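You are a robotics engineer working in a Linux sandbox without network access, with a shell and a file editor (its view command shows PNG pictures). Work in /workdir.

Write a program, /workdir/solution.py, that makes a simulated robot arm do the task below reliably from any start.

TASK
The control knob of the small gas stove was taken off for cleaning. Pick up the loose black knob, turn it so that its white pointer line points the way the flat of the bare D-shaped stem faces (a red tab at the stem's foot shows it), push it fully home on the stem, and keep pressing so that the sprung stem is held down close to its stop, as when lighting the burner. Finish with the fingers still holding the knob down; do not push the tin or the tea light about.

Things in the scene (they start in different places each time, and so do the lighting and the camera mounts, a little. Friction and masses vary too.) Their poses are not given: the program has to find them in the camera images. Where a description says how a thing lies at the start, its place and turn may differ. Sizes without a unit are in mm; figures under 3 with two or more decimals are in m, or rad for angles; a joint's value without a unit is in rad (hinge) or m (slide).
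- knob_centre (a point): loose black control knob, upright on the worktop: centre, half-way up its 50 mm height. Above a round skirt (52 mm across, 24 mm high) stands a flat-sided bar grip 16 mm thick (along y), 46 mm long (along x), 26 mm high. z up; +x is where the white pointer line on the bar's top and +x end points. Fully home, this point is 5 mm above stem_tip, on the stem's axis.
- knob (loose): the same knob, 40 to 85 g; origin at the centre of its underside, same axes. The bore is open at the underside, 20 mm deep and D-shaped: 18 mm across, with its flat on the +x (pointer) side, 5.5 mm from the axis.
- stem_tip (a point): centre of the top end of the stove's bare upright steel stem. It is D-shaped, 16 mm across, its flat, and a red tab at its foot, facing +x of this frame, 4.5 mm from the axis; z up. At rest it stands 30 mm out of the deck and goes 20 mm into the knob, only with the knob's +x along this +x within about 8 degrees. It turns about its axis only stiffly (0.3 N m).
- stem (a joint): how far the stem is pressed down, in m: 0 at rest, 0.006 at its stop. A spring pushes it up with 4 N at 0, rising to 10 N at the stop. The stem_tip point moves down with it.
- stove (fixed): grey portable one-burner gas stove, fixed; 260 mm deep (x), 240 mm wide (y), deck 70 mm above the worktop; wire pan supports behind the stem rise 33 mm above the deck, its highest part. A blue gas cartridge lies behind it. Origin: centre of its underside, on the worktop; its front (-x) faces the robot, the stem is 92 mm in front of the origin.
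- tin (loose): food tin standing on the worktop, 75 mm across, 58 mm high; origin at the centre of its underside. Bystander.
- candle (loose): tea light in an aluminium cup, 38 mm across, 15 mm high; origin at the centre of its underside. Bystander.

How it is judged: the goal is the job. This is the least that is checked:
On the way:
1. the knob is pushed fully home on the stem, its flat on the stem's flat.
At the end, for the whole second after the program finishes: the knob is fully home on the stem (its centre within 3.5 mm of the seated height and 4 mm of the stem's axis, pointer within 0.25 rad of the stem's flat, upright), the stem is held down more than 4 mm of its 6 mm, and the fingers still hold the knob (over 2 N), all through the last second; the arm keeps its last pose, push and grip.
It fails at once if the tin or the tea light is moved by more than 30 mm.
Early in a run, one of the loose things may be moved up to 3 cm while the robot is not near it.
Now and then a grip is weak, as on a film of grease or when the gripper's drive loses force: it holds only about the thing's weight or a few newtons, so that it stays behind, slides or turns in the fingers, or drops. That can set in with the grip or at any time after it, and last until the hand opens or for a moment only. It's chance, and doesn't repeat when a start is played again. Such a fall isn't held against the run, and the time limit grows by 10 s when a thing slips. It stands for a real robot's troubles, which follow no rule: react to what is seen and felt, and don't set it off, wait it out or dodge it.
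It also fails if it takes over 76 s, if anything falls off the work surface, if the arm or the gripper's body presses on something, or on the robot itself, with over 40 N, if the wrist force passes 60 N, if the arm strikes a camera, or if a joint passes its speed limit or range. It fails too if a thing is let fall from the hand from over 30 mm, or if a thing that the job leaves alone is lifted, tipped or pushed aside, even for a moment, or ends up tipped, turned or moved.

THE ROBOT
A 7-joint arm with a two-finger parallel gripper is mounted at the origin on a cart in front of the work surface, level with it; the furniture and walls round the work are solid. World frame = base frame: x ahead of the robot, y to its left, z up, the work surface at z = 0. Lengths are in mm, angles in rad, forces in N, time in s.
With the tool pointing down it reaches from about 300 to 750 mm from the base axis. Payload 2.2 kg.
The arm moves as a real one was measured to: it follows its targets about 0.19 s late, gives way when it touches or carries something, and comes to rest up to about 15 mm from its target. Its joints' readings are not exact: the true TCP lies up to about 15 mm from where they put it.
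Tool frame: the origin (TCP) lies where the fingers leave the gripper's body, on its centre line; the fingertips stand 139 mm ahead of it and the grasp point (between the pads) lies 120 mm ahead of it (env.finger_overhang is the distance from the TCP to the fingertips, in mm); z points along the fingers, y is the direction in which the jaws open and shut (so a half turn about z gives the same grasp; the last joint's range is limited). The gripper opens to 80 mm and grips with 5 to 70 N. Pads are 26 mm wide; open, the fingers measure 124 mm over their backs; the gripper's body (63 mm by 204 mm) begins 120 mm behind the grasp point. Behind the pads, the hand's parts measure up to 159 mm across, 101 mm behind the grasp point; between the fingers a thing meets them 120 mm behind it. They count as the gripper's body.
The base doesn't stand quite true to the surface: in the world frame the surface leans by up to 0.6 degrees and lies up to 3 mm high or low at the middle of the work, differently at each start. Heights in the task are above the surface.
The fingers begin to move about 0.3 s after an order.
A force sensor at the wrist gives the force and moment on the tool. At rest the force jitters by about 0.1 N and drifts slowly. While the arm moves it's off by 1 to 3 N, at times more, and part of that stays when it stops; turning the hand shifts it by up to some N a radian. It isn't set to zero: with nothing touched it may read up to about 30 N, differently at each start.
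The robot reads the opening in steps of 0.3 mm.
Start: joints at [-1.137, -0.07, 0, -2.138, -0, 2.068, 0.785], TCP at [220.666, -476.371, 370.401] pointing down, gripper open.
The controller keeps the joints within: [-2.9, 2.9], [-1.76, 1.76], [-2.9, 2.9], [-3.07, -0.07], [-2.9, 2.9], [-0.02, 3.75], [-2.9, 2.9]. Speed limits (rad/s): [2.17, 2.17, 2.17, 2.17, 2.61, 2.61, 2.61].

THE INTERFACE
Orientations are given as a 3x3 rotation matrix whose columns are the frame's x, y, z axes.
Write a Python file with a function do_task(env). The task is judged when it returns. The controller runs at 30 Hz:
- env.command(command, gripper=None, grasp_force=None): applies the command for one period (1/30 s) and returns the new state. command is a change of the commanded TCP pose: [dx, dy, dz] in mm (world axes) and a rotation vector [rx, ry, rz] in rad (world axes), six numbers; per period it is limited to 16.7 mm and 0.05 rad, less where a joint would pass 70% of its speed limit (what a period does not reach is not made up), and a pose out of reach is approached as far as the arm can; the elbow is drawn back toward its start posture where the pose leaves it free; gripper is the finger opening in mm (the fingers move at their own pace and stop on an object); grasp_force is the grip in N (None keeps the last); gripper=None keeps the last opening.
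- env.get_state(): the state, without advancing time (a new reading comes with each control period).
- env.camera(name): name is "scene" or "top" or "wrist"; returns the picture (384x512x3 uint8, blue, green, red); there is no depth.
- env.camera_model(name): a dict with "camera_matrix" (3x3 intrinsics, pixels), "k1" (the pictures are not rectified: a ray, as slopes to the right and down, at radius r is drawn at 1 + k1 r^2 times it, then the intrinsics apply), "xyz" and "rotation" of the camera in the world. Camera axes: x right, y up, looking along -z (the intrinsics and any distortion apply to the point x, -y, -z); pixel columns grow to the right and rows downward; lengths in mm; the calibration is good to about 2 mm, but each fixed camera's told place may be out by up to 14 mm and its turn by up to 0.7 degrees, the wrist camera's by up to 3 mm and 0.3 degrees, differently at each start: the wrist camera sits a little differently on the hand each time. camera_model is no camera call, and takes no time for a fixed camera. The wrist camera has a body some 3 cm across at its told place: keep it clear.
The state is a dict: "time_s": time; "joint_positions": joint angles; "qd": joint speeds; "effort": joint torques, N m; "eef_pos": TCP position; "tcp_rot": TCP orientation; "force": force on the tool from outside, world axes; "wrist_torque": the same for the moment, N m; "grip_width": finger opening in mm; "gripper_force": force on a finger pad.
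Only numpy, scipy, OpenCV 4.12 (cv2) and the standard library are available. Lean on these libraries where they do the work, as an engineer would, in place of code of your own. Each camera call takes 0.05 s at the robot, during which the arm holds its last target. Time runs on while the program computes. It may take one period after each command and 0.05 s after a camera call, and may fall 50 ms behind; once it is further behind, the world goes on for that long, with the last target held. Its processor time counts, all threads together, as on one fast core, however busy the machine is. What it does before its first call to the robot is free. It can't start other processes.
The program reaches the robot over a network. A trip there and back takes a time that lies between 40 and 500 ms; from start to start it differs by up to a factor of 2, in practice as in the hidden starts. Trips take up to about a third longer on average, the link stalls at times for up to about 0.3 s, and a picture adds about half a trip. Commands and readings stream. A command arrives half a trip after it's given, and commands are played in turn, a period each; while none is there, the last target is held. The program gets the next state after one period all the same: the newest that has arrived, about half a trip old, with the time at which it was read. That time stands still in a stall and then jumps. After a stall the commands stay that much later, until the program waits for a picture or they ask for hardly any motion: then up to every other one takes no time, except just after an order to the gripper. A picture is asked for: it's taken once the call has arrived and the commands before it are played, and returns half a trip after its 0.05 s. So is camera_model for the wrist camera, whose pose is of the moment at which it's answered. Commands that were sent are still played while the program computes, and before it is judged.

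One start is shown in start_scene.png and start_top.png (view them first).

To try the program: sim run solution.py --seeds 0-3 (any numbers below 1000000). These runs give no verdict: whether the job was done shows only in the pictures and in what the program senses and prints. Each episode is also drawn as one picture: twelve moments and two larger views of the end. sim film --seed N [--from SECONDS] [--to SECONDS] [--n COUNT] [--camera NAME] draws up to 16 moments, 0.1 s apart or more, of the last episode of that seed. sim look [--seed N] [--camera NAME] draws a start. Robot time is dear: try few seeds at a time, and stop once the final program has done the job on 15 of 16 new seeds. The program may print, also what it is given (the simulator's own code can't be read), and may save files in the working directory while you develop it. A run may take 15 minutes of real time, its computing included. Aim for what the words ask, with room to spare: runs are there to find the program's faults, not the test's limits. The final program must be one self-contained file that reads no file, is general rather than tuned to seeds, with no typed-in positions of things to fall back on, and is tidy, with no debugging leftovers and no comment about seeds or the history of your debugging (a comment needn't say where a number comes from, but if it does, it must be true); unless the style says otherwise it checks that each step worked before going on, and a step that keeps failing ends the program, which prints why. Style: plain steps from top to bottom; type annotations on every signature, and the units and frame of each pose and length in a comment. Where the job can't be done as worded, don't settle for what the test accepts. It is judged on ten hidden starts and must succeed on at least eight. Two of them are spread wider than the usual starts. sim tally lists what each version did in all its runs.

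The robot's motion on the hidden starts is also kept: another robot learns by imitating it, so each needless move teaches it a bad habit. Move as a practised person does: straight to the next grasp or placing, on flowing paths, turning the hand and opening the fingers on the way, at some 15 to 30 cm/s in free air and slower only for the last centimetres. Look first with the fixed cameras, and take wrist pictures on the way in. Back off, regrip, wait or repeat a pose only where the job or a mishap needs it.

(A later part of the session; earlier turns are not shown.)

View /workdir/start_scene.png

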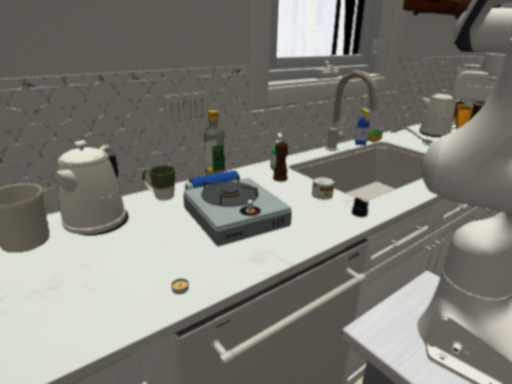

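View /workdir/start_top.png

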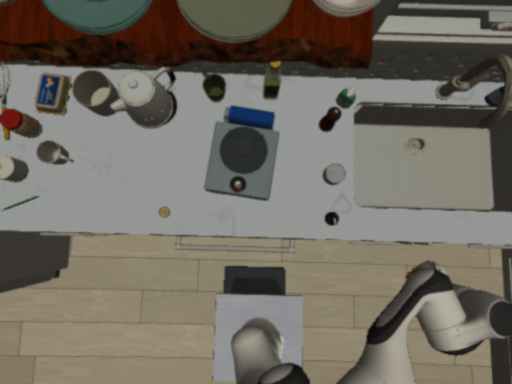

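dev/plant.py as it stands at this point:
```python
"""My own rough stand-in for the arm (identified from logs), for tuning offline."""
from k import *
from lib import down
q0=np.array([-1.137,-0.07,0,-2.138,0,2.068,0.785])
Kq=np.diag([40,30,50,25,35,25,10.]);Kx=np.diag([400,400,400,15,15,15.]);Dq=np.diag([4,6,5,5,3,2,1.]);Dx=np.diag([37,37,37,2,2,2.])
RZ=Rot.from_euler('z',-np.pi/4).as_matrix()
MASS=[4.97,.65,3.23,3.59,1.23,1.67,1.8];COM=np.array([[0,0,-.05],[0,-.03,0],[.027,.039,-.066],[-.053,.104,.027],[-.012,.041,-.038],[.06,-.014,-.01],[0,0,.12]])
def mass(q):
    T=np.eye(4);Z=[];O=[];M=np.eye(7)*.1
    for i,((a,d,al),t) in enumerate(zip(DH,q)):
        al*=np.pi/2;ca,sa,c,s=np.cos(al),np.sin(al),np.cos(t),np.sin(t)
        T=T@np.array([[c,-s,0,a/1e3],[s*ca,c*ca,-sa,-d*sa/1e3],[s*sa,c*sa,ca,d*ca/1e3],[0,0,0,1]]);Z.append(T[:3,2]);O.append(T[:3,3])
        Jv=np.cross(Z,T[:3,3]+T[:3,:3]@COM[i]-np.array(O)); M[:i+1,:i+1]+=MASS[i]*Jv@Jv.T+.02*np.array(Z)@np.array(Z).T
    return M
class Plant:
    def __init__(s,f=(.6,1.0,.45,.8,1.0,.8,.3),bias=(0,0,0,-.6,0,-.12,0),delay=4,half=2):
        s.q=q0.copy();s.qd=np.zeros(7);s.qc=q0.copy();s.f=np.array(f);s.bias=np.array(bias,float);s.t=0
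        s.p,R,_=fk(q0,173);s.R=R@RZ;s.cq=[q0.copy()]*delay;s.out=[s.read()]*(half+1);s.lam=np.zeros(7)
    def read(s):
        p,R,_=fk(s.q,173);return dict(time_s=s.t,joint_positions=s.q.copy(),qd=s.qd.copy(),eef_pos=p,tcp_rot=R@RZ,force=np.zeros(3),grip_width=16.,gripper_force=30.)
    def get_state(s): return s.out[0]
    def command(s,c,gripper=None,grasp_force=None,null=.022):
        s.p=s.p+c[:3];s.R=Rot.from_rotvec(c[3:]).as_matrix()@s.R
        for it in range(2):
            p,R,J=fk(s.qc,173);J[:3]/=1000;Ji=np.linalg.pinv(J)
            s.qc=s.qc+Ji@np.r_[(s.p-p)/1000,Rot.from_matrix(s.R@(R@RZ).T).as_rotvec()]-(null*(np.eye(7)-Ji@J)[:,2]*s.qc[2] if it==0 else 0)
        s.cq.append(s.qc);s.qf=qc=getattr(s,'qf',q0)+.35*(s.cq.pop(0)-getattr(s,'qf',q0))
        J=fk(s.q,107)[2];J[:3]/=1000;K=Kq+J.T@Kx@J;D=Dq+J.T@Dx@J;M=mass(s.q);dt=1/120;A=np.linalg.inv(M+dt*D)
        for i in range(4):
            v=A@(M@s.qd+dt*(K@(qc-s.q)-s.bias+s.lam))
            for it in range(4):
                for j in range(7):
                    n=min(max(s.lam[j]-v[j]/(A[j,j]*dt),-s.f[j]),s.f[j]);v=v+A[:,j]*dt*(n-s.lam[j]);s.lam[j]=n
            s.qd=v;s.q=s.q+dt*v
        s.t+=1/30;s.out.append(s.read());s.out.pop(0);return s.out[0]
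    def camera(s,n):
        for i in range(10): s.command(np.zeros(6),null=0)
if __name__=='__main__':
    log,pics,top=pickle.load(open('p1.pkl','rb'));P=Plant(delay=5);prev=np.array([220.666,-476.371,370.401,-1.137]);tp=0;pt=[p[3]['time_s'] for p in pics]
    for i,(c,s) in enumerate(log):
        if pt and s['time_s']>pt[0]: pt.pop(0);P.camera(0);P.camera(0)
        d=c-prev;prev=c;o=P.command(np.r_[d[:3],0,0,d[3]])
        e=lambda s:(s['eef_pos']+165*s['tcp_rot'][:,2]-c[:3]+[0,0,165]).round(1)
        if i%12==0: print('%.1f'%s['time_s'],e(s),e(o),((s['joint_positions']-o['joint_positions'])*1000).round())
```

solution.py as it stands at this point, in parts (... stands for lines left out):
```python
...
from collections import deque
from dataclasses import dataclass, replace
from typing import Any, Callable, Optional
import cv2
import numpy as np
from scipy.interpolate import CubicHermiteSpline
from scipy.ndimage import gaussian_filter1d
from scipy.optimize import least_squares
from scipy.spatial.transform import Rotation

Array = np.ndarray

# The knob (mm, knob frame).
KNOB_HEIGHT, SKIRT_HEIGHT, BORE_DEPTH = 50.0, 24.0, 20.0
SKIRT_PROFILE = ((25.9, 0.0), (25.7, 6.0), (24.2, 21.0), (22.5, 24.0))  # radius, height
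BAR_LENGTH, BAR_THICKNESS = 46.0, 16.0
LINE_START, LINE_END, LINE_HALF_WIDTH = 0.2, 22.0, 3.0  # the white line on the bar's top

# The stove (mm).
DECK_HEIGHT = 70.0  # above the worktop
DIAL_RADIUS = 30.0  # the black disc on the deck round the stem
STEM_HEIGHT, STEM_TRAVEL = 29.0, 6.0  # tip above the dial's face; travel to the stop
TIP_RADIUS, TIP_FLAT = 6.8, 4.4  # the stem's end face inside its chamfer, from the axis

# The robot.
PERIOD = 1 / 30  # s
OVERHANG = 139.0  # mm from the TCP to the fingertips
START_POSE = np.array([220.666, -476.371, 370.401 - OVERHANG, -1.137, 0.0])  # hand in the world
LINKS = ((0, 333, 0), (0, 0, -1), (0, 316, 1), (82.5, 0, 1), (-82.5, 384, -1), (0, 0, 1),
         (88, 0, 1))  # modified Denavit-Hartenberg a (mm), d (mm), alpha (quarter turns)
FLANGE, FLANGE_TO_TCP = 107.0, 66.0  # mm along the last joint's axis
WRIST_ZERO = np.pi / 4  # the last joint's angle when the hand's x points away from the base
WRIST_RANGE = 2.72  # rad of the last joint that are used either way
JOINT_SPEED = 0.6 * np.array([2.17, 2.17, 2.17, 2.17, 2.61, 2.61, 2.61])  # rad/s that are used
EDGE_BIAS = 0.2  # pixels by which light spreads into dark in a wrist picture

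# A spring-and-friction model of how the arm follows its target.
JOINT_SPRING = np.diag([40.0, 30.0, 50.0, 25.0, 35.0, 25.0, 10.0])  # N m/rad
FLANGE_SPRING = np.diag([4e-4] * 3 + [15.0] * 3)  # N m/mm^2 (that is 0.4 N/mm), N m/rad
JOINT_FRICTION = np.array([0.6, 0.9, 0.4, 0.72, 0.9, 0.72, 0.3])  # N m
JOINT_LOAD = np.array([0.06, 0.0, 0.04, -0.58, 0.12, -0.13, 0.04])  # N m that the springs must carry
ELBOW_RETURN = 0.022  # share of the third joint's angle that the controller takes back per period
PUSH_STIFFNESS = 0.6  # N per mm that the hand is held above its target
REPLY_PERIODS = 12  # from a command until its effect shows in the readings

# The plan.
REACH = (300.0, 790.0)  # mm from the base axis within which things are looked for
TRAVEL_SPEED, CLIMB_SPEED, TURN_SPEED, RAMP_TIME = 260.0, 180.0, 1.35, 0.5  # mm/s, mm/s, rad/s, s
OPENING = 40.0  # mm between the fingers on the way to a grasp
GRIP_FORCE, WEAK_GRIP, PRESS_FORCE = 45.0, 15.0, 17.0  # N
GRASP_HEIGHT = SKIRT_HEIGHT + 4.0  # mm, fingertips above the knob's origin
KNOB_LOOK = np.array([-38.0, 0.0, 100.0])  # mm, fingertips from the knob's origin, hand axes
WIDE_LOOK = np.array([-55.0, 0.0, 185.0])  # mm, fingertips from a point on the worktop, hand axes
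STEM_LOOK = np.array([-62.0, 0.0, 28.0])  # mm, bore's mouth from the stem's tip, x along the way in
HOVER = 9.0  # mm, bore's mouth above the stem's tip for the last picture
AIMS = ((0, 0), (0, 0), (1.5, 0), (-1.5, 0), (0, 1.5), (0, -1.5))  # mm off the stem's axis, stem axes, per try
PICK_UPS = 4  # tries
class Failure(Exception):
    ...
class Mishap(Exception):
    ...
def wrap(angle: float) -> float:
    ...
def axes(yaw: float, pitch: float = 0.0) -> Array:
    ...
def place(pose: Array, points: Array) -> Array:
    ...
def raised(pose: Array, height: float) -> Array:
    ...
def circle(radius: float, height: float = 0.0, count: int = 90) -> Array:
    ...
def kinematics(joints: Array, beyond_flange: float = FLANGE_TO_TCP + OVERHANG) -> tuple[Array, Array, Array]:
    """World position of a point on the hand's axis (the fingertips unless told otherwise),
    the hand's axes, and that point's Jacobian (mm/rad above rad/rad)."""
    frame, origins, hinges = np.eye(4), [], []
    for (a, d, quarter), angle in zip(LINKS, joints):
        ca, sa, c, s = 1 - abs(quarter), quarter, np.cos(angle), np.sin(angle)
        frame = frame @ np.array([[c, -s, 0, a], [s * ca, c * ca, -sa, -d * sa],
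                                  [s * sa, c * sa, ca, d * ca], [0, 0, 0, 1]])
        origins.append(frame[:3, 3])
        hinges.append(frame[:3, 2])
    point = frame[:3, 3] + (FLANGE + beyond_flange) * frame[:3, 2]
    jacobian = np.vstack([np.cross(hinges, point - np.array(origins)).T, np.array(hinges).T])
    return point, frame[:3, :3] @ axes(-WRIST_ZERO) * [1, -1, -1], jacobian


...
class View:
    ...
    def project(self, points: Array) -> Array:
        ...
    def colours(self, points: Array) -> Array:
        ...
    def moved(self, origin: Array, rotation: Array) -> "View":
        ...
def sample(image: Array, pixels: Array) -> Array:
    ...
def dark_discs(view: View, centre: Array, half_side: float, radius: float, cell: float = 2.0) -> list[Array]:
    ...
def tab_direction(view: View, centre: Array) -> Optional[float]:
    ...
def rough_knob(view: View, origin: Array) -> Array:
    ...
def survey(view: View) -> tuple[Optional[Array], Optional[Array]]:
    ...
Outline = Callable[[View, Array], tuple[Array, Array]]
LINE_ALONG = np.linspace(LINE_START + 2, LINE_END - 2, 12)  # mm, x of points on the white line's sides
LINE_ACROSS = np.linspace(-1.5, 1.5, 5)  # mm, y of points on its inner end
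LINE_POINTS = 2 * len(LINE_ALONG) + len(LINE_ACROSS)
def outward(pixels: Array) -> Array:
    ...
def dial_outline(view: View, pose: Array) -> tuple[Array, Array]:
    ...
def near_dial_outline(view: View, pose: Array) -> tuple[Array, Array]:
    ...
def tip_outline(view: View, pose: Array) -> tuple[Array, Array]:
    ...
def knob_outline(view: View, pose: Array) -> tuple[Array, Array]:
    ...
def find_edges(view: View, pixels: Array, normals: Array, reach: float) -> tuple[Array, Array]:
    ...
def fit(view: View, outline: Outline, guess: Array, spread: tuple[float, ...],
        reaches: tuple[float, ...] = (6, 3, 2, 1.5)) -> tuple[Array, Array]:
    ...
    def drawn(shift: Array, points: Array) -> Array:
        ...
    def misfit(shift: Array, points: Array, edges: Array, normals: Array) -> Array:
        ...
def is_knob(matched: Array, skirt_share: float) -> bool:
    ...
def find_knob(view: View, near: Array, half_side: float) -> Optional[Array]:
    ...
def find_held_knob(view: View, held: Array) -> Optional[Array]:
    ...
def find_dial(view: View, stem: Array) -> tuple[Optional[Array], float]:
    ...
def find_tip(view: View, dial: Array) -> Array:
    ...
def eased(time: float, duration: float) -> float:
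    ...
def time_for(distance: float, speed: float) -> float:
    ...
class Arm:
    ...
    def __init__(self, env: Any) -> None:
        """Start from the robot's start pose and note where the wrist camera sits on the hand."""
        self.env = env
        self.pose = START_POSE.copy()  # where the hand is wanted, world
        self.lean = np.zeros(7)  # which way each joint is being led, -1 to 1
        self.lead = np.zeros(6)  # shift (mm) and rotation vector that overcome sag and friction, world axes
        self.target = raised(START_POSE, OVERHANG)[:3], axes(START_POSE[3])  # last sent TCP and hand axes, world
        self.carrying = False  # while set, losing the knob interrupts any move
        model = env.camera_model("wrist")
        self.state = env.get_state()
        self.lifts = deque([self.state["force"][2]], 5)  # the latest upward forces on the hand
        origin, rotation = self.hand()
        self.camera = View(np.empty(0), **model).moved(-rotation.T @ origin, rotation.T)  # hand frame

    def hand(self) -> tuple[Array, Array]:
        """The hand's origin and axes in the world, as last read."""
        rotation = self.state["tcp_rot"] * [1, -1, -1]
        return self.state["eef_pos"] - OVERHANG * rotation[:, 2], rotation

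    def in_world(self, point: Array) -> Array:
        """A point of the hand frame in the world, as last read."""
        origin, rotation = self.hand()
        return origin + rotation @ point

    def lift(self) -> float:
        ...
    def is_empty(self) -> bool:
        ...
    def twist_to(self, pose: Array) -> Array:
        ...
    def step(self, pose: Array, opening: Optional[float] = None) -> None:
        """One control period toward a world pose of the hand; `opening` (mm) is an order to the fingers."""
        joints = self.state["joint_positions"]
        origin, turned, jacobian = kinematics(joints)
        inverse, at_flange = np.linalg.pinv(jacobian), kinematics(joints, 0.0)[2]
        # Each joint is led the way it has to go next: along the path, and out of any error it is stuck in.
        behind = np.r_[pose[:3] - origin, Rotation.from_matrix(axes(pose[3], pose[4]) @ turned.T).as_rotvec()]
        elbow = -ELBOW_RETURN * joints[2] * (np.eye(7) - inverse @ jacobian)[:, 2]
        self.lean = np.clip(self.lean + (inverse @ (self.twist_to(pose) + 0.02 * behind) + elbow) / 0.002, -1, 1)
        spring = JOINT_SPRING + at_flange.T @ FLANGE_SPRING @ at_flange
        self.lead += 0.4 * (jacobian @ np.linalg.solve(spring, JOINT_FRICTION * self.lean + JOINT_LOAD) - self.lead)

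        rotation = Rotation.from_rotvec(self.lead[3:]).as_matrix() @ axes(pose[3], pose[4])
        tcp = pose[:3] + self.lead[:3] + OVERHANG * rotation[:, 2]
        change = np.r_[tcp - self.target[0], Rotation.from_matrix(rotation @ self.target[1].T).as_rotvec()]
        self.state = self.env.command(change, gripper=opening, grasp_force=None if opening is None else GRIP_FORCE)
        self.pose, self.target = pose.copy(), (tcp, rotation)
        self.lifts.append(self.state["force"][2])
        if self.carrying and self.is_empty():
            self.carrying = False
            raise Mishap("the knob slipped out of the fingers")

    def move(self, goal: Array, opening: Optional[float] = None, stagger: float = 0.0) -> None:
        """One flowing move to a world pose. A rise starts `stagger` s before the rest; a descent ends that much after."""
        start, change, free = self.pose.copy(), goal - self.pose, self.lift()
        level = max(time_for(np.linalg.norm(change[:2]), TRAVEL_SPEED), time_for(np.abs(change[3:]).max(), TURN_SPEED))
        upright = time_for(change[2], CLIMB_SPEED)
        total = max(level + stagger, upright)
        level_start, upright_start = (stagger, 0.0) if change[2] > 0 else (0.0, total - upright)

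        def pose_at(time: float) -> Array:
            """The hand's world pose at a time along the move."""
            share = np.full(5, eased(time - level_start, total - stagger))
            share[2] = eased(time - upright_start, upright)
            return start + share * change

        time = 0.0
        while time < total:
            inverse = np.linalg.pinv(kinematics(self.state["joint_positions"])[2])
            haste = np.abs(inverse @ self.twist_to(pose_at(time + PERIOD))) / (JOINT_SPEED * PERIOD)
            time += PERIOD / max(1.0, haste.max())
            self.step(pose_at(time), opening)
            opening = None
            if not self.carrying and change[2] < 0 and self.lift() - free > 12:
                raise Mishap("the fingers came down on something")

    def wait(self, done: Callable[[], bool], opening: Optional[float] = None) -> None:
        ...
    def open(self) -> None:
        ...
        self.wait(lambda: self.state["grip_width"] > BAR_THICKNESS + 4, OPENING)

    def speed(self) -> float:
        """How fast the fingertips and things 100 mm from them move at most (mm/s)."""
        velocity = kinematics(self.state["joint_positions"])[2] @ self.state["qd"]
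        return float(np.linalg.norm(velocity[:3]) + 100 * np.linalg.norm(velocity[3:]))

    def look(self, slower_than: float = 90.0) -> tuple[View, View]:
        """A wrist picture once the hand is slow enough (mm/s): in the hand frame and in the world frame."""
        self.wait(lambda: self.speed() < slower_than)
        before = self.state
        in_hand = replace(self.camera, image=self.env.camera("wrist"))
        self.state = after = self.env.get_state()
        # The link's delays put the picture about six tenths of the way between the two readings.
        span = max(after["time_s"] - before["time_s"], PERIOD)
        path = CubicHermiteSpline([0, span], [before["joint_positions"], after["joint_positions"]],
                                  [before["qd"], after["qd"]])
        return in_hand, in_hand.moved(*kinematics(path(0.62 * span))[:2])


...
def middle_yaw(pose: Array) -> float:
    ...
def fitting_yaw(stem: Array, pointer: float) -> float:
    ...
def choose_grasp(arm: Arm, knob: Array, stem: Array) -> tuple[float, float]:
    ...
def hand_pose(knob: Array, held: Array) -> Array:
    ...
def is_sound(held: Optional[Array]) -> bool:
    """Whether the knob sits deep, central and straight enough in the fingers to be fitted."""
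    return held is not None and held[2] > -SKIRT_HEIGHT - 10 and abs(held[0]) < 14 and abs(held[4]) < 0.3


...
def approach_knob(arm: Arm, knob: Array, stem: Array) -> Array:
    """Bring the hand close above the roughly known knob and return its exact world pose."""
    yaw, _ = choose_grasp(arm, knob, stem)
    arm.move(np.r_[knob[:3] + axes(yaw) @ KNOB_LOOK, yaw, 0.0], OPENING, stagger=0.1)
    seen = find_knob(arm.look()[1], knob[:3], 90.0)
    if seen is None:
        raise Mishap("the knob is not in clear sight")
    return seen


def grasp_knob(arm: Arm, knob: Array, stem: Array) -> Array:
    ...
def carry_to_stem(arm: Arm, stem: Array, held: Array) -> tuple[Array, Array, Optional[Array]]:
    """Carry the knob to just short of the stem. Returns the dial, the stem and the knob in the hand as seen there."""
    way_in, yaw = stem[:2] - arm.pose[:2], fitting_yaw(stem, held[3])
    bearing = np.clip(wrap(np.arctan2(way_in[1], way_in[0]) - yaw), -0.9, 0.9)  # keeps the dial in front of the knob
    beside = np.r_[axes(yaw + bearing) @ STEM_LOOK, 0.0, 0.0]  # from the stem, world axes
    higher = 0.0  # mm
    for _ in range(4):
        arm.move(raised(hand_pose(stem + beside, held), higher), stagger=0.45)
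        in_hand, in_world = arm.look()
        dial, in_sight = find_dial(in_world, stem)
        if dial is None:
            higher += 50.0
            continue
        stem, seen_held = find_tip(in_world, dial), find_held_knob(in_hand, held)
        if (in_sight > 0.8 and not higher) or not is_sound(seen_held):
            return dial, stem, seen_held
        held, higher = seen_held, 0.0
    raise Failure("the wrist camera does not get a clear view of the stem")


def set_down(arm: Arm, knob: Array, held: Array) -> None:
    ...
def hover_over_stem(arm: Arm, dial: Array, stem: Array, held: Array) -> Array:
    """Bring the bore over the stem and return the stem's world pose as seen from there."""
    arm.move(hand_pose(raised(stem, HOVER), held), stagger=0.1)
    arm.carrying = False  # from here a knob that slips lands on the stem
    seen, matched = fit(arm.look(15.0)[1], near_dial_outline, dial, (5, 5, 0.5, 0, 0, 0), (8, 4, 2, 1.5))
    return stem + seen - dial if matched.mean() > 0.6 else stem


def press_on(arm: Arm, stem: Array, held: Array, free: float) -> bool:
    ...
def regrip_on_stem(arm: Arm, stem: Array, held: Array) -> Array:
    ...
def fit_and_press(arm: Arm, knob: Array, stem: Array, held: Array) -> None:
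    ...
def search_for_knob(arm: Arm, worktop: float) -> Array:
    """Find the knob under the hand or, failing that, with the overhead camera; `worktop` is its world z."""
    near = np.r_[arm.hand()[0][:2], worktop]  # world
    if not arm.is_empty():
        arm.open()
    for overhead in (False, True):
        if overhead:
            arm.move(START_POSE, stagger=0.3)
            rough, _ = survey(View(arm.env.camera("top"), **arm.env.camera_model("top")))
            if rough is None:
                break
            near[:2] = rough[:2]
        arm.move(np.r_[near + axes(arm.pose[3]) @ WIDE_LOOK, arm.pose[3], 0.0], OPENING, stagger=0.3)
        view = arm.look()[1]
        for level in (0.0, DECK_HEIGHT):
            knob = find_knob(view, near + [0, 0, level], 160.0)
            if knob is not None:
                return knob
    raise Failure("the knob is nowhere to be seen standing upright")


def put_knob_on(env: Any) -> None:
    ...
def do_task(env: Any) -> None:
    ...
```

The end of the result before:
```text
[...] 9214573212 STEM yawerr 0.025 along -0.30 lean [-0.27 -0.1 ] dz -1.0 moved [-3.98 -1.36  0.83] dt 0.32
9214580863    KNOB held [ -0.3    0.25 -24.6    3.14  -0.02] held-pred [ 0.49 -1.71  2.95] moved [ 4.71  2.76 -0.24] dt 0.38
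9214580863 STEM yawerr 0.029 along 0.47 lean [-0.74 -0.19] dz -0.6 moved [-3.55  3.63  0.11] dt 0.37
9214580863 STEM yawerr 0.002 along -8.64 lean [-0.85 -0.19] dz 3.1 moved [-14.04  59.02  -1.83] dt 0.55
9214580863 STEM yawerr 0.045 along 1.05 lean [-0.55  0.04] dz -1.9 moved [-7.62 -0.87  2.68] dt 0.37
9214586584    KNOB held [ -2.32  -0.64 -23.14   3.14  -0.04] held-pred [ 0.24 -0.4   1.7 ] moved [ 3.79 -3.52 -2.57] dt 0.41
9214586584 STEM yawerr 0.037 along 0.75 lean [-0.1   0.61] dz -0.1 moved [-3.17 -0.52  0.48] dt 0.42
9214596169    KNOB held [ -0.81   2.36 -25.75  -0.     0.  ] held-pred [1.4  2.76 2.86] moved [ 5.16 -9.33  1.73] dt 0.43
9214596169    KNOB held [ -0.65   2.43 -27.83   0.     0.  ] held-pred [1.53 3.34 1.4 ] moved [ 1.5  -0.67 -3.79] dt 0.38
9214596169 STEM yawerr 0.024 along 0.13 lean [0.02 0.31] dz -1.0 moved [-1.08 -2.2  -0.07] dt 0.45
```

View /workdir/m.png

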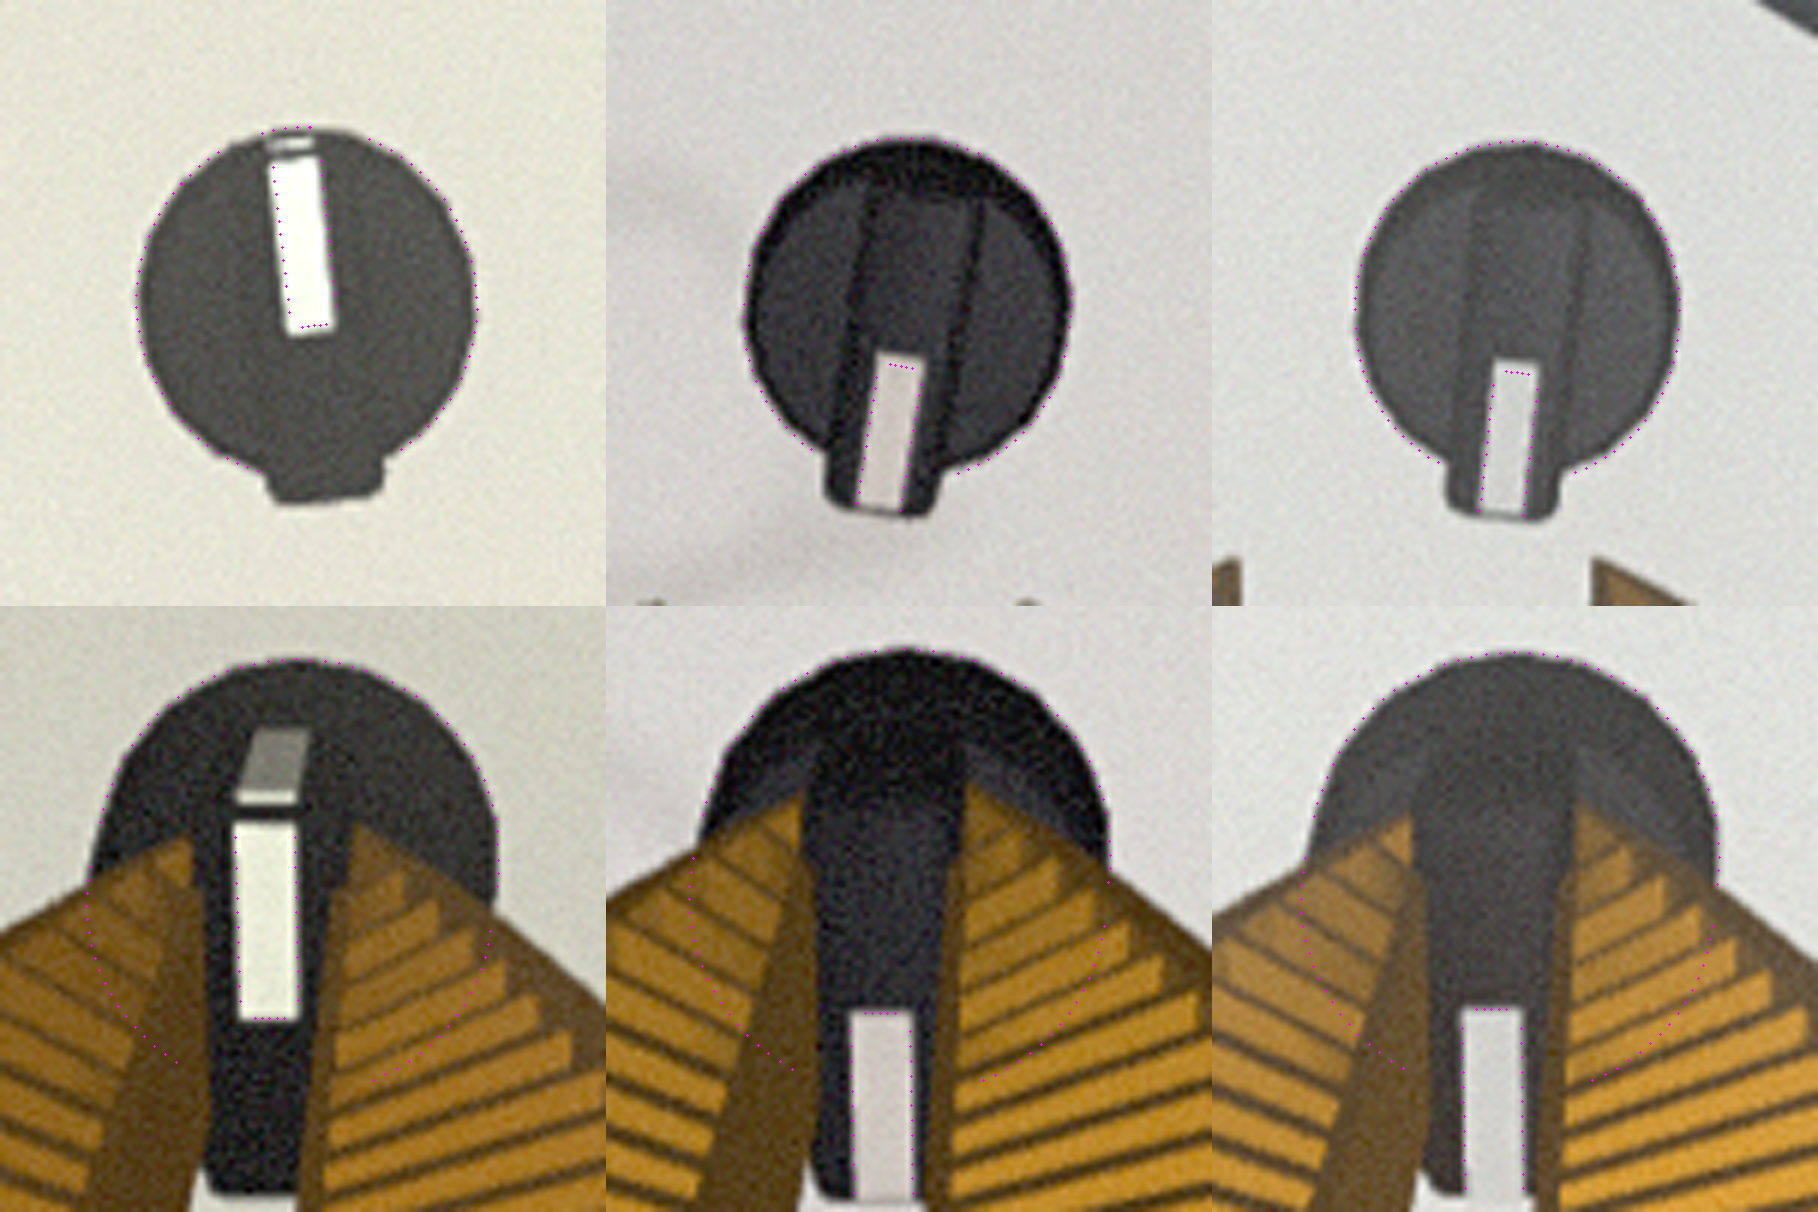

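```bash
cd /workdir; python3 - <<'E'
s=open('solution.py').read()
def rep(a,b):
    global s
    assert a in s,a
    s=s.replace(a,b)
rep("START_POSE = np.array([220.666, -476.371, 370.401 - OVERHANG, -1.137, 0.0])","YAW_OFFSET = 0.03  # rad by which the hand is turned further about its z than the joints' readings say\nSTART_POSE = np.array([220.666, -476.371, 370.401 - OVERHANG, -1.137 + YAW_OFFSET, 0.0])")
rep("axes(-WRIST_ZERO) * [1, -1, -1]","axes(-WRIST_ZERO - YAW_OFFSET) * [1, -1, -1]")
rep('''        origin, rotation = self.hand()
        self.camera = View(np.empty(0), **model).moved(-rotation.T @ origin, rotation.T)  # hand frame
''','''        to_hand = (self.state["tcp_rot"] * [1, -1, -1]).T
        world_origin = [0, 0, OVERHANG] - to_hand @ self.state["eef_pos"]  # hand frame
        self.camera = View(np.empty(0), **model).moved(world_origin, to_hand)
''')
rep('''        rotation = self.state["tcp_rot"] * [1, -1, -1]
        return self.state["eef_pos"] - OVERHANG * rotation[:, 2], rotation
''','''        return kinematics(self.state["joint_positions"])[:2]
''')
rep("= 0.2, 22.0, 3.0","= -0.2, 22.0, 3.0")
rep("GRASP_HEIGHT = SKIRT_HEIGHT + 4.0","GRASP_HEIGHT = SKIRT_HEIGHT + 6.0")
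rep('''    def look(self, slower_than: float = 90.0) -> tuple[View, View]:
        """A wrist picture once the hand is slow enough (mm/s): in the hand frame and in the world frame."""
        self.wait(lambda: self.speed() < slower_than)
''','''    def settle(self, within: float, slower_than: float) -> None:
        """Let the lagging hand come within so many mm of where it is wanted, and below a speed (mm/s)."""
        self.wait(lambda: np.linalg.norm(self.hand()[0] - self.pose[:3]) < within and self.speed() < slower_than)

    def look(self) -> tuple[View, View]:
        """A wrist picture, in the hand frame and in the world frame. The hand should be nearly at rest."""
''')
rep('''stagger=0.1)
    seen = find_knob''','''stagger=0.1)
    arm.settle(14.0, 90.0)
    seen = find_knob''')
rep('''stagger=0.45)
        in_hand''','''stagger=0.45)
        arm.settle(12.0, 70.0)
        in_hand''')
rep('''        view = arm.look()[1]
        for level''','''        arm.settle(14.0, 90.0)
        view = arm.look()[1]
        for level''')
rep('''    seen, matched = fit(arm.look(15.0)[1]''','''    arm.settle(7.0, 20.0)
    seen, matched = fit(arm.look()[1]''')
rep("held[2] > -SKIRT_HEIGHT - 10","held[2] > -SKIRT_HEIGHT - 13")
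open('solution.py','w').write(s)
E
cd dev; sed -i 's/f=(.6,1.0,.45,.8,1.0,.8,.3),bias=(0,0,0,-.6,0,-.12,0)/f=(.64,1.07,.44,.8,1.0,.8,.36),bias=(.06,0,.04,-.58,.12,-.13,.04)/' plant.py
cat > ctl2.py <<'E'
import sys,copy; sys.path.insert(0,'/workdir')
from plant import Plant,np
from solution import *
from multiprocessing import Pool
class Env(Plant):
    def camera_model(s,n): return dict(camera_matrix=np.eye(3),k1=0,xyz=np.zeros(3),rotation=np.eye(3))
    def camera(s,n):
        for i in range(6+2*s.half): s.command(np.zeros(6),null=0)
def prep(seed):
    r=np.random.default_rng(seed); half=r.integers(2,4)
    P=Env(f=np.array([.64,1.07,.44,.8,1,.8,.36])*r.uniform(.9,1.1,7),bias=np.array([.06,0,.04,-.58,.12,-.13,.04])+r.normal(0,1,7)*[.06,.1,.06,.07,.05,.03,.02],delay=half+r.integers(2,5),half=half);P.half=half
    A=Arm(P); stem=np.array([r.uniform(480,600),r.uniform(-80,170),108,np.pi+r.uniform(-.7,.7),0]); held=np.array([r.uniform(-3,2),r.uniform(-2,2),-27,np.pi*(r.random()<.75),0])
    if abs(fitting_yaw(stem,held[3])-middle_yaw(stem))>2.6: held[3]=np.pi
    k=np.array([r.uniform(420,640),r.choice([-280,-200,330]),38,r.uniform(-1,2.5),0]); A.move(k); A.settle(5,10)
    P.bias=P.bias+np.array([0,-.35,0,.28,0,.05,0])*r.uniform(.65,1.35)
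    w=stem[:2]-k[:2]; yaw=fitting_yaw(stem,held[3]); b=np.clip(wrap(np.arctan2(w[1],w[0])-yaw),-.9,.9)
    A.move(hand_pose(stem+np.r_[axes(yaw+b)@STEM_LOOK+np.r_[r.normal(0,6,2),0],0,0],held),stagger=.45); A.settle(12,70); A.look(); t=P.t
    A.move(hand_pose(raised(stem,HOVER),held),stagger=.1); A.settle(7,20); A.look(); e0=stem[:3]-A.in_world(held[:3])
    stem[:2]+=r.normal(0,.8,2); return A,stem,held,P.t-t,e0
def run(a):
    (A,stem,held,_,_),(g,delay,lag,tol,go,creep,ff,fast,verbose)=copy.deepcopy(a); arm=A
    at_tip=hand_pose(stem,held); start,height=arm.pose[:2]-at_tip[:2],arm.pose[2]-at_tip[2]; error=stem[:3]-arm.in_world(held[:3])
    nudge=ff*error[:2]; sent=deque([np.zeros(2)]*delay,delay); felt=np.zeros(2); speed=0; lined=np.linalg.norm(error[:2])<go; out=[]; side=np.zeros(2)
    for tick in range(200):
        error=stem[:3]-arm.in_world(held[:3])
        felt=felt+lag*(sent[0]-felt)
        expected=error[:2]-(nudge-felt)
        if error[2]<1: nudge=nudge+g*expected
        sent.append(nudge); side+=.35*(nudge-side)
        lined=lined or (np.linalg.norm(error[:2])<tol and tick>delay) or tick>75
        wanted=fast if lined else min(creep,3*max(height-2,0)); speed+=.3*(wanted-speed); height-=speed*PERIOD
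        arm.step(at_tip+np.r_[start+side,height,0,0])
        if verbose and tick%3==0: print(tick,error,nudge,round(height,1))
        if error[2]>0: out.append(np.linalg.norm(error[:2]))
        if error[2]>3: return max(out),tick/30
if __name__=='__main__':
  with Pool(4) as pool:
    S=pool.map(prep,range(48)); print('hover time',np.mean([s[3] for s in S]),'err',np.mean([s[4] for s in S],0),np.std([s[4] for s in S],0))
    for p in [(.12,12,1,.8,.9,10,1,22),(.06,12,.15,.8,.9,10,1,22),(.12,12,.15,.8,.9,10,1,22),(0,12,.15,9,9,10,1,14),(.06,12,.15,9,9,10,1,14),(.1,14,.12,9,9,10,.8,14),(.1,14,.12,1.5,1.2,10,.8,16),(.1,12,.15,1.2,1.2,10,.6,16),(.2,12,.1,1.2,1.2,10,.8,16),(.1,12,.15,.8,0,10,.8,16),(.1,12,.15,1.2,1.2,10,.8,30)]:
        o=np.array(pool.map(run,[(s,p+(0,)) for s in S])); print(p,'rms %.2f p90 %.2f max %.2f  t %.2f max %.2f'%(np.sqrt((o[:,0]**2).mean()),np.percentile(o[:,0],90),o[:,0].max(),o[:,1].mean(),o[:,1].max()))
E
time OMP_NUM_THREADS=1 python3 ctl2.py
```

```text
hover time 1.6986111111111055 err [ 0.707  0.396 -6.333] [0.991 1.104 0.803]
(0.12, 12, 1, 0.8, 0.9, 10, 1, 22) rms 1.47 p90 2.03 max 2.85  t 1.41 max 3.27
(0.06, 12, 0.15, 0.8, 0.9, 10, 1, 22) rms 1.18 p90 1.63 max 2.82  t 1.42 max 3.27
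(0.12, 12, 0.15, 0.8, 0.9, 10, 1, 22) rms 1.18 p90 1.57 max 2.76  t 1.39 max 3.23
(0, 12, 0.15, 9, 9, 10, 1, 14) rms 1.36 p90 2.03 max 3.15  t 1.32 max 1.40
(0.06, 12, 0.15, 9, 9, 10, 1, 14) rms 1.28 p90 1.72 max 3.20  t 1.32 max 1.40
(0.1, 14, 0.12, 9, 9, 10, 0.8, 14) rms 1.16 p90 1.72 max 2.78  t 1.32 max 1.40
(0.1, 14, 0.12, 1.5, 1.2, 10, 0.8, 16) rms 1.08 p90 1.61 max 2.53  t 1.39 max 2.60
(0.1, 12, 0.15, 1.2, 1.2, 10, 0.6, 16) rms 1.12 p90 1.58 max 2.39  t 1.43 max 2.87
(0.2, 12, 0.1, 1.2, 1.2, 10, 0.8, 16) rms 1.09 p90 1.56 max 2.55  t 1.40 max 2.33
(0.1, 12, 0.15, 0.8, 0, 10, 0.8, 16) rms 1.12 p90 1.57 max 2.56  t 1.58 max 3.33
(0.1, 12, 0.15, 1.2, 1.2, 10, 0.8, 30) rms 1.17 p90 1.55 max 2.56  t 1.20 max 2.63

real	0m14.407s
user	0m52.227s
sys	0m0.145s
```

```bash
cd /workdir/dev; cat > ctl3.py <<'E'
from ctl2 import *
np.set_printoptions(precision=1,suppress=True)
with Pool(4) as pool:
    S=pool.map(prep,range(48)); p=(.1,14,.12,1.5,1.2,10,.8,16)
    o=np.array(pool.map(run,[(s,p+(0,)) for s in S]))
for i in np.argsort(-o[:,0])[[0,2,5]]:
    print(i,S[i][1],'lean',S[i][0].lean,S[i][4]); run((S[i],p+(1,)))
E
OMP_NUM_THREADS=1 python3 ctl3.py
```

```text
3 [594.5  -9.1 108.    3.3   0. ] lean [ 0.3  1.  -1.   1.  -0.5  1.  -0.9] [ 0.   2.9 -7.1]
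0 [-0.2  2.7 -7.1] [-0.2  2.2] 8.9
3 [-0.2  2.4 -7.1] [-0.2  2.3] 8.3
6 [-0.2  2.4 -7.1] [-0.2  2.3] 7.4
9 [-0.2  2.3 -7.1] [-0.2  2.3] 6.4
12 [-0.2  1.9 -7.1] [-0.2  2.2] 5.4
15 [-0.2  0.8 -7.1] [-0.2  2. ] 4.4
18 [-0.3 -0.5 -7.1] [-0.2  1.7] 3.0
21 [-0.  -1.4 -6.9] [-0.2  1.3] 1.5
24 [ 0.5 -1.7 -6. ] [-0.1  0.9] -0.1
27 [ 1.1 -1.7 -4.8] [0.1 0.7] -1.7
30 [ 1.5 -1.7 -3.6] [0.4 0.6] -3.3
33 [ 1.8 -1.7 -2.3] [0.7 0.5] -4.9
36 [ 1.9 -1.7 -0.8] [1.  0.3] -6.5
39 [ 1.8 -1.8  0.8] [1.2 0.2] -8.1
42 [ 1.6 -1.8  2.4] [1.2 0.2] -9.7
43 [480.5  -2.8 108.    3.8   0. ] lean [-1.   0.8  1.   1.  -0.2  1.  -1. ] [-0.3  1.5 -5.3]
0 [-0.3  1.6 -5.3] [-0.2  1.3] 8.9
3 [-0.3  1.3 -5.3] [-0.3  1.3] 8.3
6 [-0.3  1.3 -5.3] [-0.3  1.3] 7.4
9 [-0.3  1.3 -5.3] [-0.3  1.3] 6.4
12 [-0.3  1.2 -5.3] [-0.3  1.3] 5.4
15 [-0.3  0.8 -5.3] [-0.3  1.2] 4.4
18 [-0.3  0.3 -5.3] [-0.3  1.1] 3.0
21 [-0.2 -0.1 -5.2] [-0.3  1. ] 1.5
24 [ 0.1 -0.4 -4.7] [-0.3  0.9] -0.1
27 [ 0.6 -0.5 -3.7] [-0.2  0.8] -1.7
30 [ 1.  -0.6 -2.7] [0.1 0.8] -3.3
33 [ 1.4 -0.9 -1.6] [0.3 0.6] -4.9
36 [ 1.6 -1.  -0.3] [0.6 0.5] -6.5
39 [ 1.6 -1.   1.2] [0.7 0.4] -8.1
42 [ 1.5 -0.9  2.8] [0.7 0.4] -9.7
33 [572.7 122.5 108.    2.5   0. ] lean [ 1.   0.6 -1.   1.   1.   1.  -0.8] [-0.6  0.4 -5.7]
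0 [-0.6  1.9 -5.7] [-0.5  1.6] 8.9
3 [-0.5  2.  -5.6] [-0.5  1.7] 8.3
6 [-0.5  2.  -5.6] [-0.5  1.7] 7.4
9 [-0.5  2.  -5.6] [-0.5  1.8] 6.4
12 [-0.5  1.8 -5.6] [-0.5  1.8] 5.4
15 [-0.3  1.3 -5.5] [-0.5  1.8] 4.4
18 [-0.1  0.5 -5.3] [-0.4  1.7] 3.0
21 [-0.1 -0.1 -5.2] [-0.4  1.5] 1.5
24 [ 0.  -0.4 -4.7] [-0.4  1.3] -0.1
27 [ 0.3 -0.4 -3.7] [-0.4  1.3] -1.7
30 [ 0.7 -0.2 -2.6] [-0.2  1.3] -3.3
33 [ 1.   0.1 -1.5] [-0.   1.4] -4.9
36 [ 1.3  0.4 -0.3] [0.2 1.5] -6.5
39 [1.4 0.6 1. ] [0.4 1.7] -8.1
42 [1.4 0.8 2.5] [0.4 1.7] -9.7
```

```bash
cd /workdir; python3 - <<'E'
s=open('solution.py').read()
s=s.replace("0.02 * behind","CATCH_UP * behind").replace("elbow) / 0.002","elbow) / LEAN_SPAN").replace("JOINT_FRICTION * self.lean + JOINT_LOAD) - self.lead)","torque) - self.lead)")
s=s.replace("        self.lead += 0.4","        torque = JOINT_FRICTION * self.lean + JOINT_LOAD + jacobian[2] / 1000 * self.payload  # N m\n        self.lead += 0.4")
s=s.replace("        self.carrying = False  # while","        self.payload = 0.0  # N hanging from the fingers\n        self.carrying = False  # while")
s=s.replace("PUSH_STIFFNESS =","LEAN_SPAN = 0.002  # rad of wanted motion over which a joint's friction is taken up\nCATCH_UP = 0.02  # share of the hand's error that counts as wanted motion, per period\nPUSH_STIFFNESS =",1)
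open('solution.py','w').write(s)
E
cd dev; cat > ctl4.py <<'E'
import sys,copy; sys.path.insert(0,'/workdir')
from plant import Plant,np
import solution as S
from solution import *
from ctl2 import Env
from multiprocessing import Pool
F=np.array([.64,1.07,.44,.8,1,.8,.36])
D=dict(al=.88,pay=0,catch=.02,catch2=.02,span=.002,hover=9,anchor=0,g=.1,ff=.8,fast=16,tol=1.5,lag=.12,delay=14,creep=10,sm=.35)
def run(a):
    seed,p=a; p={**D,**p}; S.JOINT_FRICTION=F*p['al']; S.CATCH_UP=p['catch']; S.LEAN_SPAN=p['span']
    r=np.random.default_rng(seed); half=r.integers(2,4)
    P=Env(f=F*r.uniform(.93,1.07,7),bias=np.array([.06,0,.04,-.58,.12,-.13,.04])+r.normal(0,1,7)*[.04,.06,.04,.05,.04,.02,.02],delay=half+r.integers(2,5),half=half);P.half=half
    arm=A=Arm(P); stem=np.array([r.uniform(480,600),r.uniform(-80,170),108,np.pi+r.uniform(-.7,.7),0]); held=np.array([r.uniform(-3,2),r.uniform(-2,2),-27,np.pi*(r.random()<.75),0])
    if abs(fitting_yaw(stem,held[3])-middle_yaw(stem))>2.6: held[3]=np.pi
    k=np.array([r.uniform(420,640),r.choice([-280,-200,330]),38,r.uniform(-1,2.5),0]); A.move(k-[30,0,-70,0,0],stagger=.1); A.settle(14,90); A.look(); A.move(k,stagger=.3); zs=[]
    for i in range(25): A.step(k); zs.append(A.hand()[0]-k[:3])
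    P.bias=P.bias+np.array([0,-.35,0,.28,0,.05,0])*r.uniform(.65,1.35); A.payload=p['pay']
    w=stem[:2]-k[:2]; yaw=fitting_yaw(stem,held[3]); b=np.clip(wrap(np.arctan2(w[1],w[0])-yaw),-.9,.9)
    A.move(hand_pose(stem+np.r_[axes(yaw+b)@STEM_LOOK+np.r_[r.normal(0,6,2),0],0,0],held),stagger=.45); A.settle(12,70); A.look()
    A.move(hand_pose(raised(stem,p['hover']),held),stagger=.1); A.settle(7,20); A.look(); e0=stem[:3]-A.in_world(held[:3])+[0,0,p['hover']]
    stem[:2]+=r.normal(0,.8,2); S.CATCH_UP=p['catch2']
    at_tip=hand_pose(stem,held); start,height=arm.pose[:2]-at_tip[:2],arm.pose[2]-at_tip[2]; error=stem[:3]-arm.in_world(held[:3])
    nudge=p['ff']*error[:2]
    if p['anchor']: nudge=-start
    base=nudge.copy()
    sent=deque([np.zeros(2)]*p['delay'],p['delay']); felt=np.zeros(2); speed=0; lined=np.linalg.norm(error[:2])<p['tol']; out=[]; side=np.zeros(2); extra=error[:2]-nudge if p['anchor'] else 0
    for tick in range(200):
        error=stem[:3]-arm.in_world(held[:3]); felt=felt+p['lag']*(sent[0]-felt); expected=error[:2]-(nudge+extra-felt)
        if error[2]<1: nudge=nudge+p['g']*expected
        sent.append(nudge+extra); side+=p['sm']*(nudge-side)
        lined=lined or (np.linalg.norm(error[:2])<p['tol'] and tick>p['delay']) or tick>75
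        wanted=p['fast'] if lined else min(p['creep'],3*max(height-2,0)); speed+=.3*(wanted-speed); height-=speed*PERIOD
        arm.step(at_tip+np.r_[start+side,height,0,0])
        if error[2]>0: out.append(error[:2])
        if error[2]>3: return np.r_[np.linalg.norm(out,axis=1).max(),tick/30,np.mean(out,0),e0,np.min(zs,0)[2],zs[-1]]
if __name__=='__main__':
  np.set_printoptions(precision=1,suppress=True)
  with Pool(4) as pool:
    for p in eval(sys.argv[1]):
        o=np.array(pool.map(run,[(s,p) for s in range(32)])); print(p,'\n   rms %.2f p90 %.2f max %.2f  t %.2f max %.2f'%(np.sqrt((o[:,0]**2).mean()),np.percentile(o[:,0],90),o[:,0].max(),o[:,1].mean(),o[:,1].max()),'mean',o[:,2:].mean(0),'sd',o[:,2:].std(0),flush=True)
E
time OMP_NUM_THREADS=1 python3 ctl4.py "[{},dict(pay=.6),dict(pay=.6,al=1),dict(pay=.6,al=.95,catch2=0),dict(pay=.6,al=.95,catch=0,catch2=0),dict(pay=.6,al=.95,anchor=1),dict(pay=.6,al=.95,anchor=1,catch2=0),dict(pay=.6,al=.95,span=.0008,catch=.008,catch2=.008),dict(pay=.6,al=.95,hover=14),dict(pay=.6,al=.95,anchor=1,g=0),dict(pay=.6,al=.95,anchor=1,g=0.03,catch2=.06)]"
```

```text
{} 
   rms 1.21 p90 1.61 max 3.21  t 1.38 max 2.80 mean [ 0.3 -0.2  0.6  0.4  2.6 -5.3  0.9 -0.  -1.4] sd [0.8 0.7 0.9 1.3 0.8 0.4 0.5 0.8 0.7]
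{'pay': 0.6} 
   rms 1.29 p90 1.68 max 3.16  t 1.39 max 1.67 mean [ 0.3 -0.2  0.1  0.4  1.4 -5.3  0.9 -0.  -1.4] sd [0.8 0.8 0.9 1.3 0.8 0.4 0.5 0.8 0.7]
{'pay': 0.6, 'al': 1} 
   rms 1.66 p90 2.25 max 3.49  t 1.41 max 1.63 mean [ 0.6 -0.1 -0.7  0.4  1.8 -5.9  1.3 -0.  -1.9] sd [1.  0.8 1.1 1.3 0.9 0.4 0.8 1.3 0.8]
{'pay': 0.6, 'al': 0.95, 'catch2': 0} 
   rms 1.38 p90 2.00 max 2.76  t 1.40 max 1.67 mean [ 0.5 -0.2 -0.4  0.4  1.7 -5.7  1.1 -0.  -1.7] sd [0.9 0.8 1.  1.3 0.9 0.4 0.6 1.1 0.8]
{'pay': 0.6, 'al': 0.95, 'catch': 0, 'catch2': 0} 
   rms 1.20 p90 1.87 max 2.04  t 1.40 max 1.57 mean [-0.7 -0.2  1.7  0.4  3.5 -5.7 -3.   0.2 -2.8] sd [0.6 0.5 1.3 1.  1.3 0.3 0.4 1.7 1.6]
{'pay': 0.6, 'al': 0.95, 'anchor': 1} 
   rms 0.71 p90 1.03 max 1.41  t 1.48 max 2.23 mean [ 0.3  0.1 -0.4  0.4  1.7 -5.7  1.1 -0.  -1.7] sd [0.4 0.4 1.  1.3 0.9 0.4 0.6 1.1 0.8]
{'pay': 0.6, 'al': 0.95, 'anchor': 1, 'catch2': 0} 
   rms 0.68 p90 1.01 max 1.16  t 1.51 max 2.47 mean [ 0.3  0.1 -0.4  0.4  1.7 -5.7  1.1 -0.  -1.7] sd [0.4 0.4 1.  1.3 0.9 0.4 0.6 1.1 0.8]
{'pay': 0.6, 'al': 0.95, 'span': 0.0008, 'catch': 0.008, 'catch2': 0.008} 
   rms 1.19 p90 1.77 max 2.18  t 1.39 max 1.63 mean [ 0.5  0.  -0.5  0.2  1.5 -5.7  0.3 -0.5 -1.1] sd [0.8 0.4 1.  1.  0.9 0.3 1.5 0.7 0.6]
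{'pay': 0.6, 'al': 0.95, 'hover': 14} 
   rms 0.99 p90 1.41 max 2.33  t 1.68 max 1.90 mean [ 0.3 -0.1 -0.2  0.4  1.4 -5.7  1.1 -0.  -1.7] sd [0.5 0.6 0.8 1.2 0.8 0.4 0.6 1.1 0.8]
{'pay': 0.6, 'al': 0.95, 'anchor': 1, 'g': 0} 
   rms 0.71 p90 0.89 max 1.63  t 1.54 max 3.40 mean [ 0.1  0.2 -0.4  0.4  1.7 -5.7  1.1 -0.  -1.7] sd [0.4 0.5 1.  1.3 0.9 0.4 0.6 1.1 0.8]
{'pay': 0.6, 'al': 0.95, 'anchor': 1, 'g': 0.03, 'catch2': 0.06} 
   rms 0.69 p90 0.97 max 1.47  t 1.45 max 1.97 mean [ 0.2  0.1 -0.4  0.4  1.7 -5.7  1.1 -0.  -1.7] sd [0.4 0.4 1.  1.3 0.9 0.4 0.6 1.1 0.8]

real	0m46.321s
user	2m57.354s
sys	0m0.156s
```

```bash
cd /workdir; python3 - <<'E'
s=open('solution.py').read()
s=s.replace("            share[2] = eased(time - upright_start, upright)\n","            share[2] = 1 - (1 - eased(time - upright_start, upright)) ** softness\n")
s=s.replace("        upright = time_for(change[2], CLIMB_SPEED)\n","        softness = SOFT_LANDING if change[2] < 0 else 1.0\n        upright = time_for(change[2], CLIMB_SPEED) * softness ** 0.5\n")
s=s.replace("OPENING = 40.0","SOFT_LANDING = 1.6  # draws out the end of a descent, so that the hand does not overshoot\nOPENING = 40.0",1)
open('solution.py','w').write(s)
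E
cd dev; sed -i "s/D=dict(al=.88,pay=0,catch=.02,catch2=.02,span=.002,hover=9,anchor=0,g=.1,/D=dict(soft=1.6,al=.92,pay=.6,catch=.02,catch2=.02,span=.002,hover=9,anchor=1,g=0,/; s/S.CATCH_UP=p\['catch'\];/S.CATCH_UP=p['catch']; S.SOFT_LANDING=p['soft'];/" ctl4.py; OMP_NUM_THREADS=1 python3 ctl4.py "[{},dict(soft=2.2),dict(soft=1),dict(g=.04),dict(al=.85),dict(al=.85,g=.04),dict(g=.04,fast=24,tol=1.2),dict(catch=.04,catch2=.04,g=.04),dict(catch=.04,catch2=.04,tol=9),dict(pay=0,g=.04),dict(span=.001,g=.04),dict(hover=12,g=.04,fast=20)]"
```

```text
{} 
   rms 0.73 p90 1.03 max 1.49  t 1.56 max 3.40 mean [ 0.3  0.1 -0.4  0.4  1.5 -2.8  0.8  0.2 -1.6] sd [0.4 0.5 0.9 1.3 0.9 0.3 0.4 0.7 0.5]
{'soft': 2.2} 
   rms 0.79 p90 1.05 max 1.67  t 1.62 max 3.40 mean [ 0.3  0.2 -0.4  0.6  1.4 -1.7  0.3  0.1 -1. ] sd [0.4 0.6 1.1 1.2 1.  0.4 0.4 0.4 0.4]
{'soft': 1} 
   rms 0.75 p90 1.03 max 1.53  t 1.53 max 3.40 mean [ 0.3  0.2 -0.2  0.4  1.6 -5.5  1.  -0.  -1.6] sd [0.4 0.5 1.  1.3 0.9 0.4 0.6 1.  0.8]
{'g': 0.04} 
   rms 0.73 p90 0.95 max 1.50  t 1.49 max 2.37 mean [ 0.3  0.1 -0.4  0.4  1.5 -2.8  0.8  0.2 -1.6] sd [0.4 0.5 0.9 1.3 0.9 0.3 0.4 0.7 0.5]
{'al': 0.85} 
   rms 0.96 p90 1.29 max 1.92  t 1.59 max 3.40 mean [ 0.5  0.2  0.1  0.5  1.4 -2.6  0.3  0.1 -1.6] sd [0.4 0.6 0.8 1.3 0.8 0.3 0.4 0.4 0.4]
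{'al': 0.85, 'g': 0.04} 
   rms 0.85 p90 1.17 max 1.54  t 1.53 max 3.00 mean [ 0.5  0.1  0.1  0.5  1.4 -2.6  0.3  0.1 -1.6] sd [0.4 0.5 0.8 1.3 0.8 0.3 0.4 0.4 0.4]
{'g': 0.04, 'fast': 24, 'tol': 1.2} 
   rms 0.68 p90 0.92 max 1.10  t 1.48 max 2.80 mean [ 0.3  0.1 -0.4  0.4  1.5 -2.8  0.8  0.2 -1.6] sd [0.4 0.4 0.9 1.3 0.9 0.3 0.4 0.7 0.5]
{'catch': 0.04, 'catch2': 0.04, 'g': 0.04} 
   rms 0.78 p90 1.08 max 1.53  t 1.46 max 2.23 mean [ 0.4  0.1 -0.5  0.5  1.5 -2.9  0.8  0.1 -1.7] sd [0.4 0.5 0.8 1.3 0.8 0.3 0.3 0.7 0.4]
{'catch': 0.04, 'catch2': 0.04, 'tol': 9} 
   rms 0.83 p90 1.05 max 2.34  t 1.28 max 1.37 mean [ 0.3  0.2 -0.5  0.5  1.5 -2.9  0.8  0.1 -1.7] sd [0.5 0.6 0.8 1.3 0.8 0.3 0.3 0.7 0.4]
{'pay': 0, 'g': 0.04} 
   rms 1.04 p90 1.40 max 1.67  t 1.42 max 2.87 mean [ 0.7  0.1  0.1  0.4  2.7 -2.8  0.8  0.2 -1.6] sd [0.4 0.5 0.9 1.3 0.9 0.3 0.4 0.7 0.5]
{'span': 0.001, 'g': 0.04} 
   rms 0.69 p90 1.01 max 1.36  t 1.47 max 2.17 mean [ 0.4  0.  -0.5  0.4  1.4 -2.8  0.9  0.2 -1.3] sd [0.3 0.4 0.8 1.2 0.9 0.3 0.4 0.7 0.6]
{'hover': 12, 'g': 0.04, 'fast': 20} 
   rms 0.72 p90 1.08 max 1.51  t 1.49 max 2.30 mean [ 0.3  0.1 -0.3  0.4  1.4 -2.8  0.8  0.2 -1.6] sd [0.4 0.5 1.  1.2 0.8 0.3 0.4 0.7 0.5]
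```

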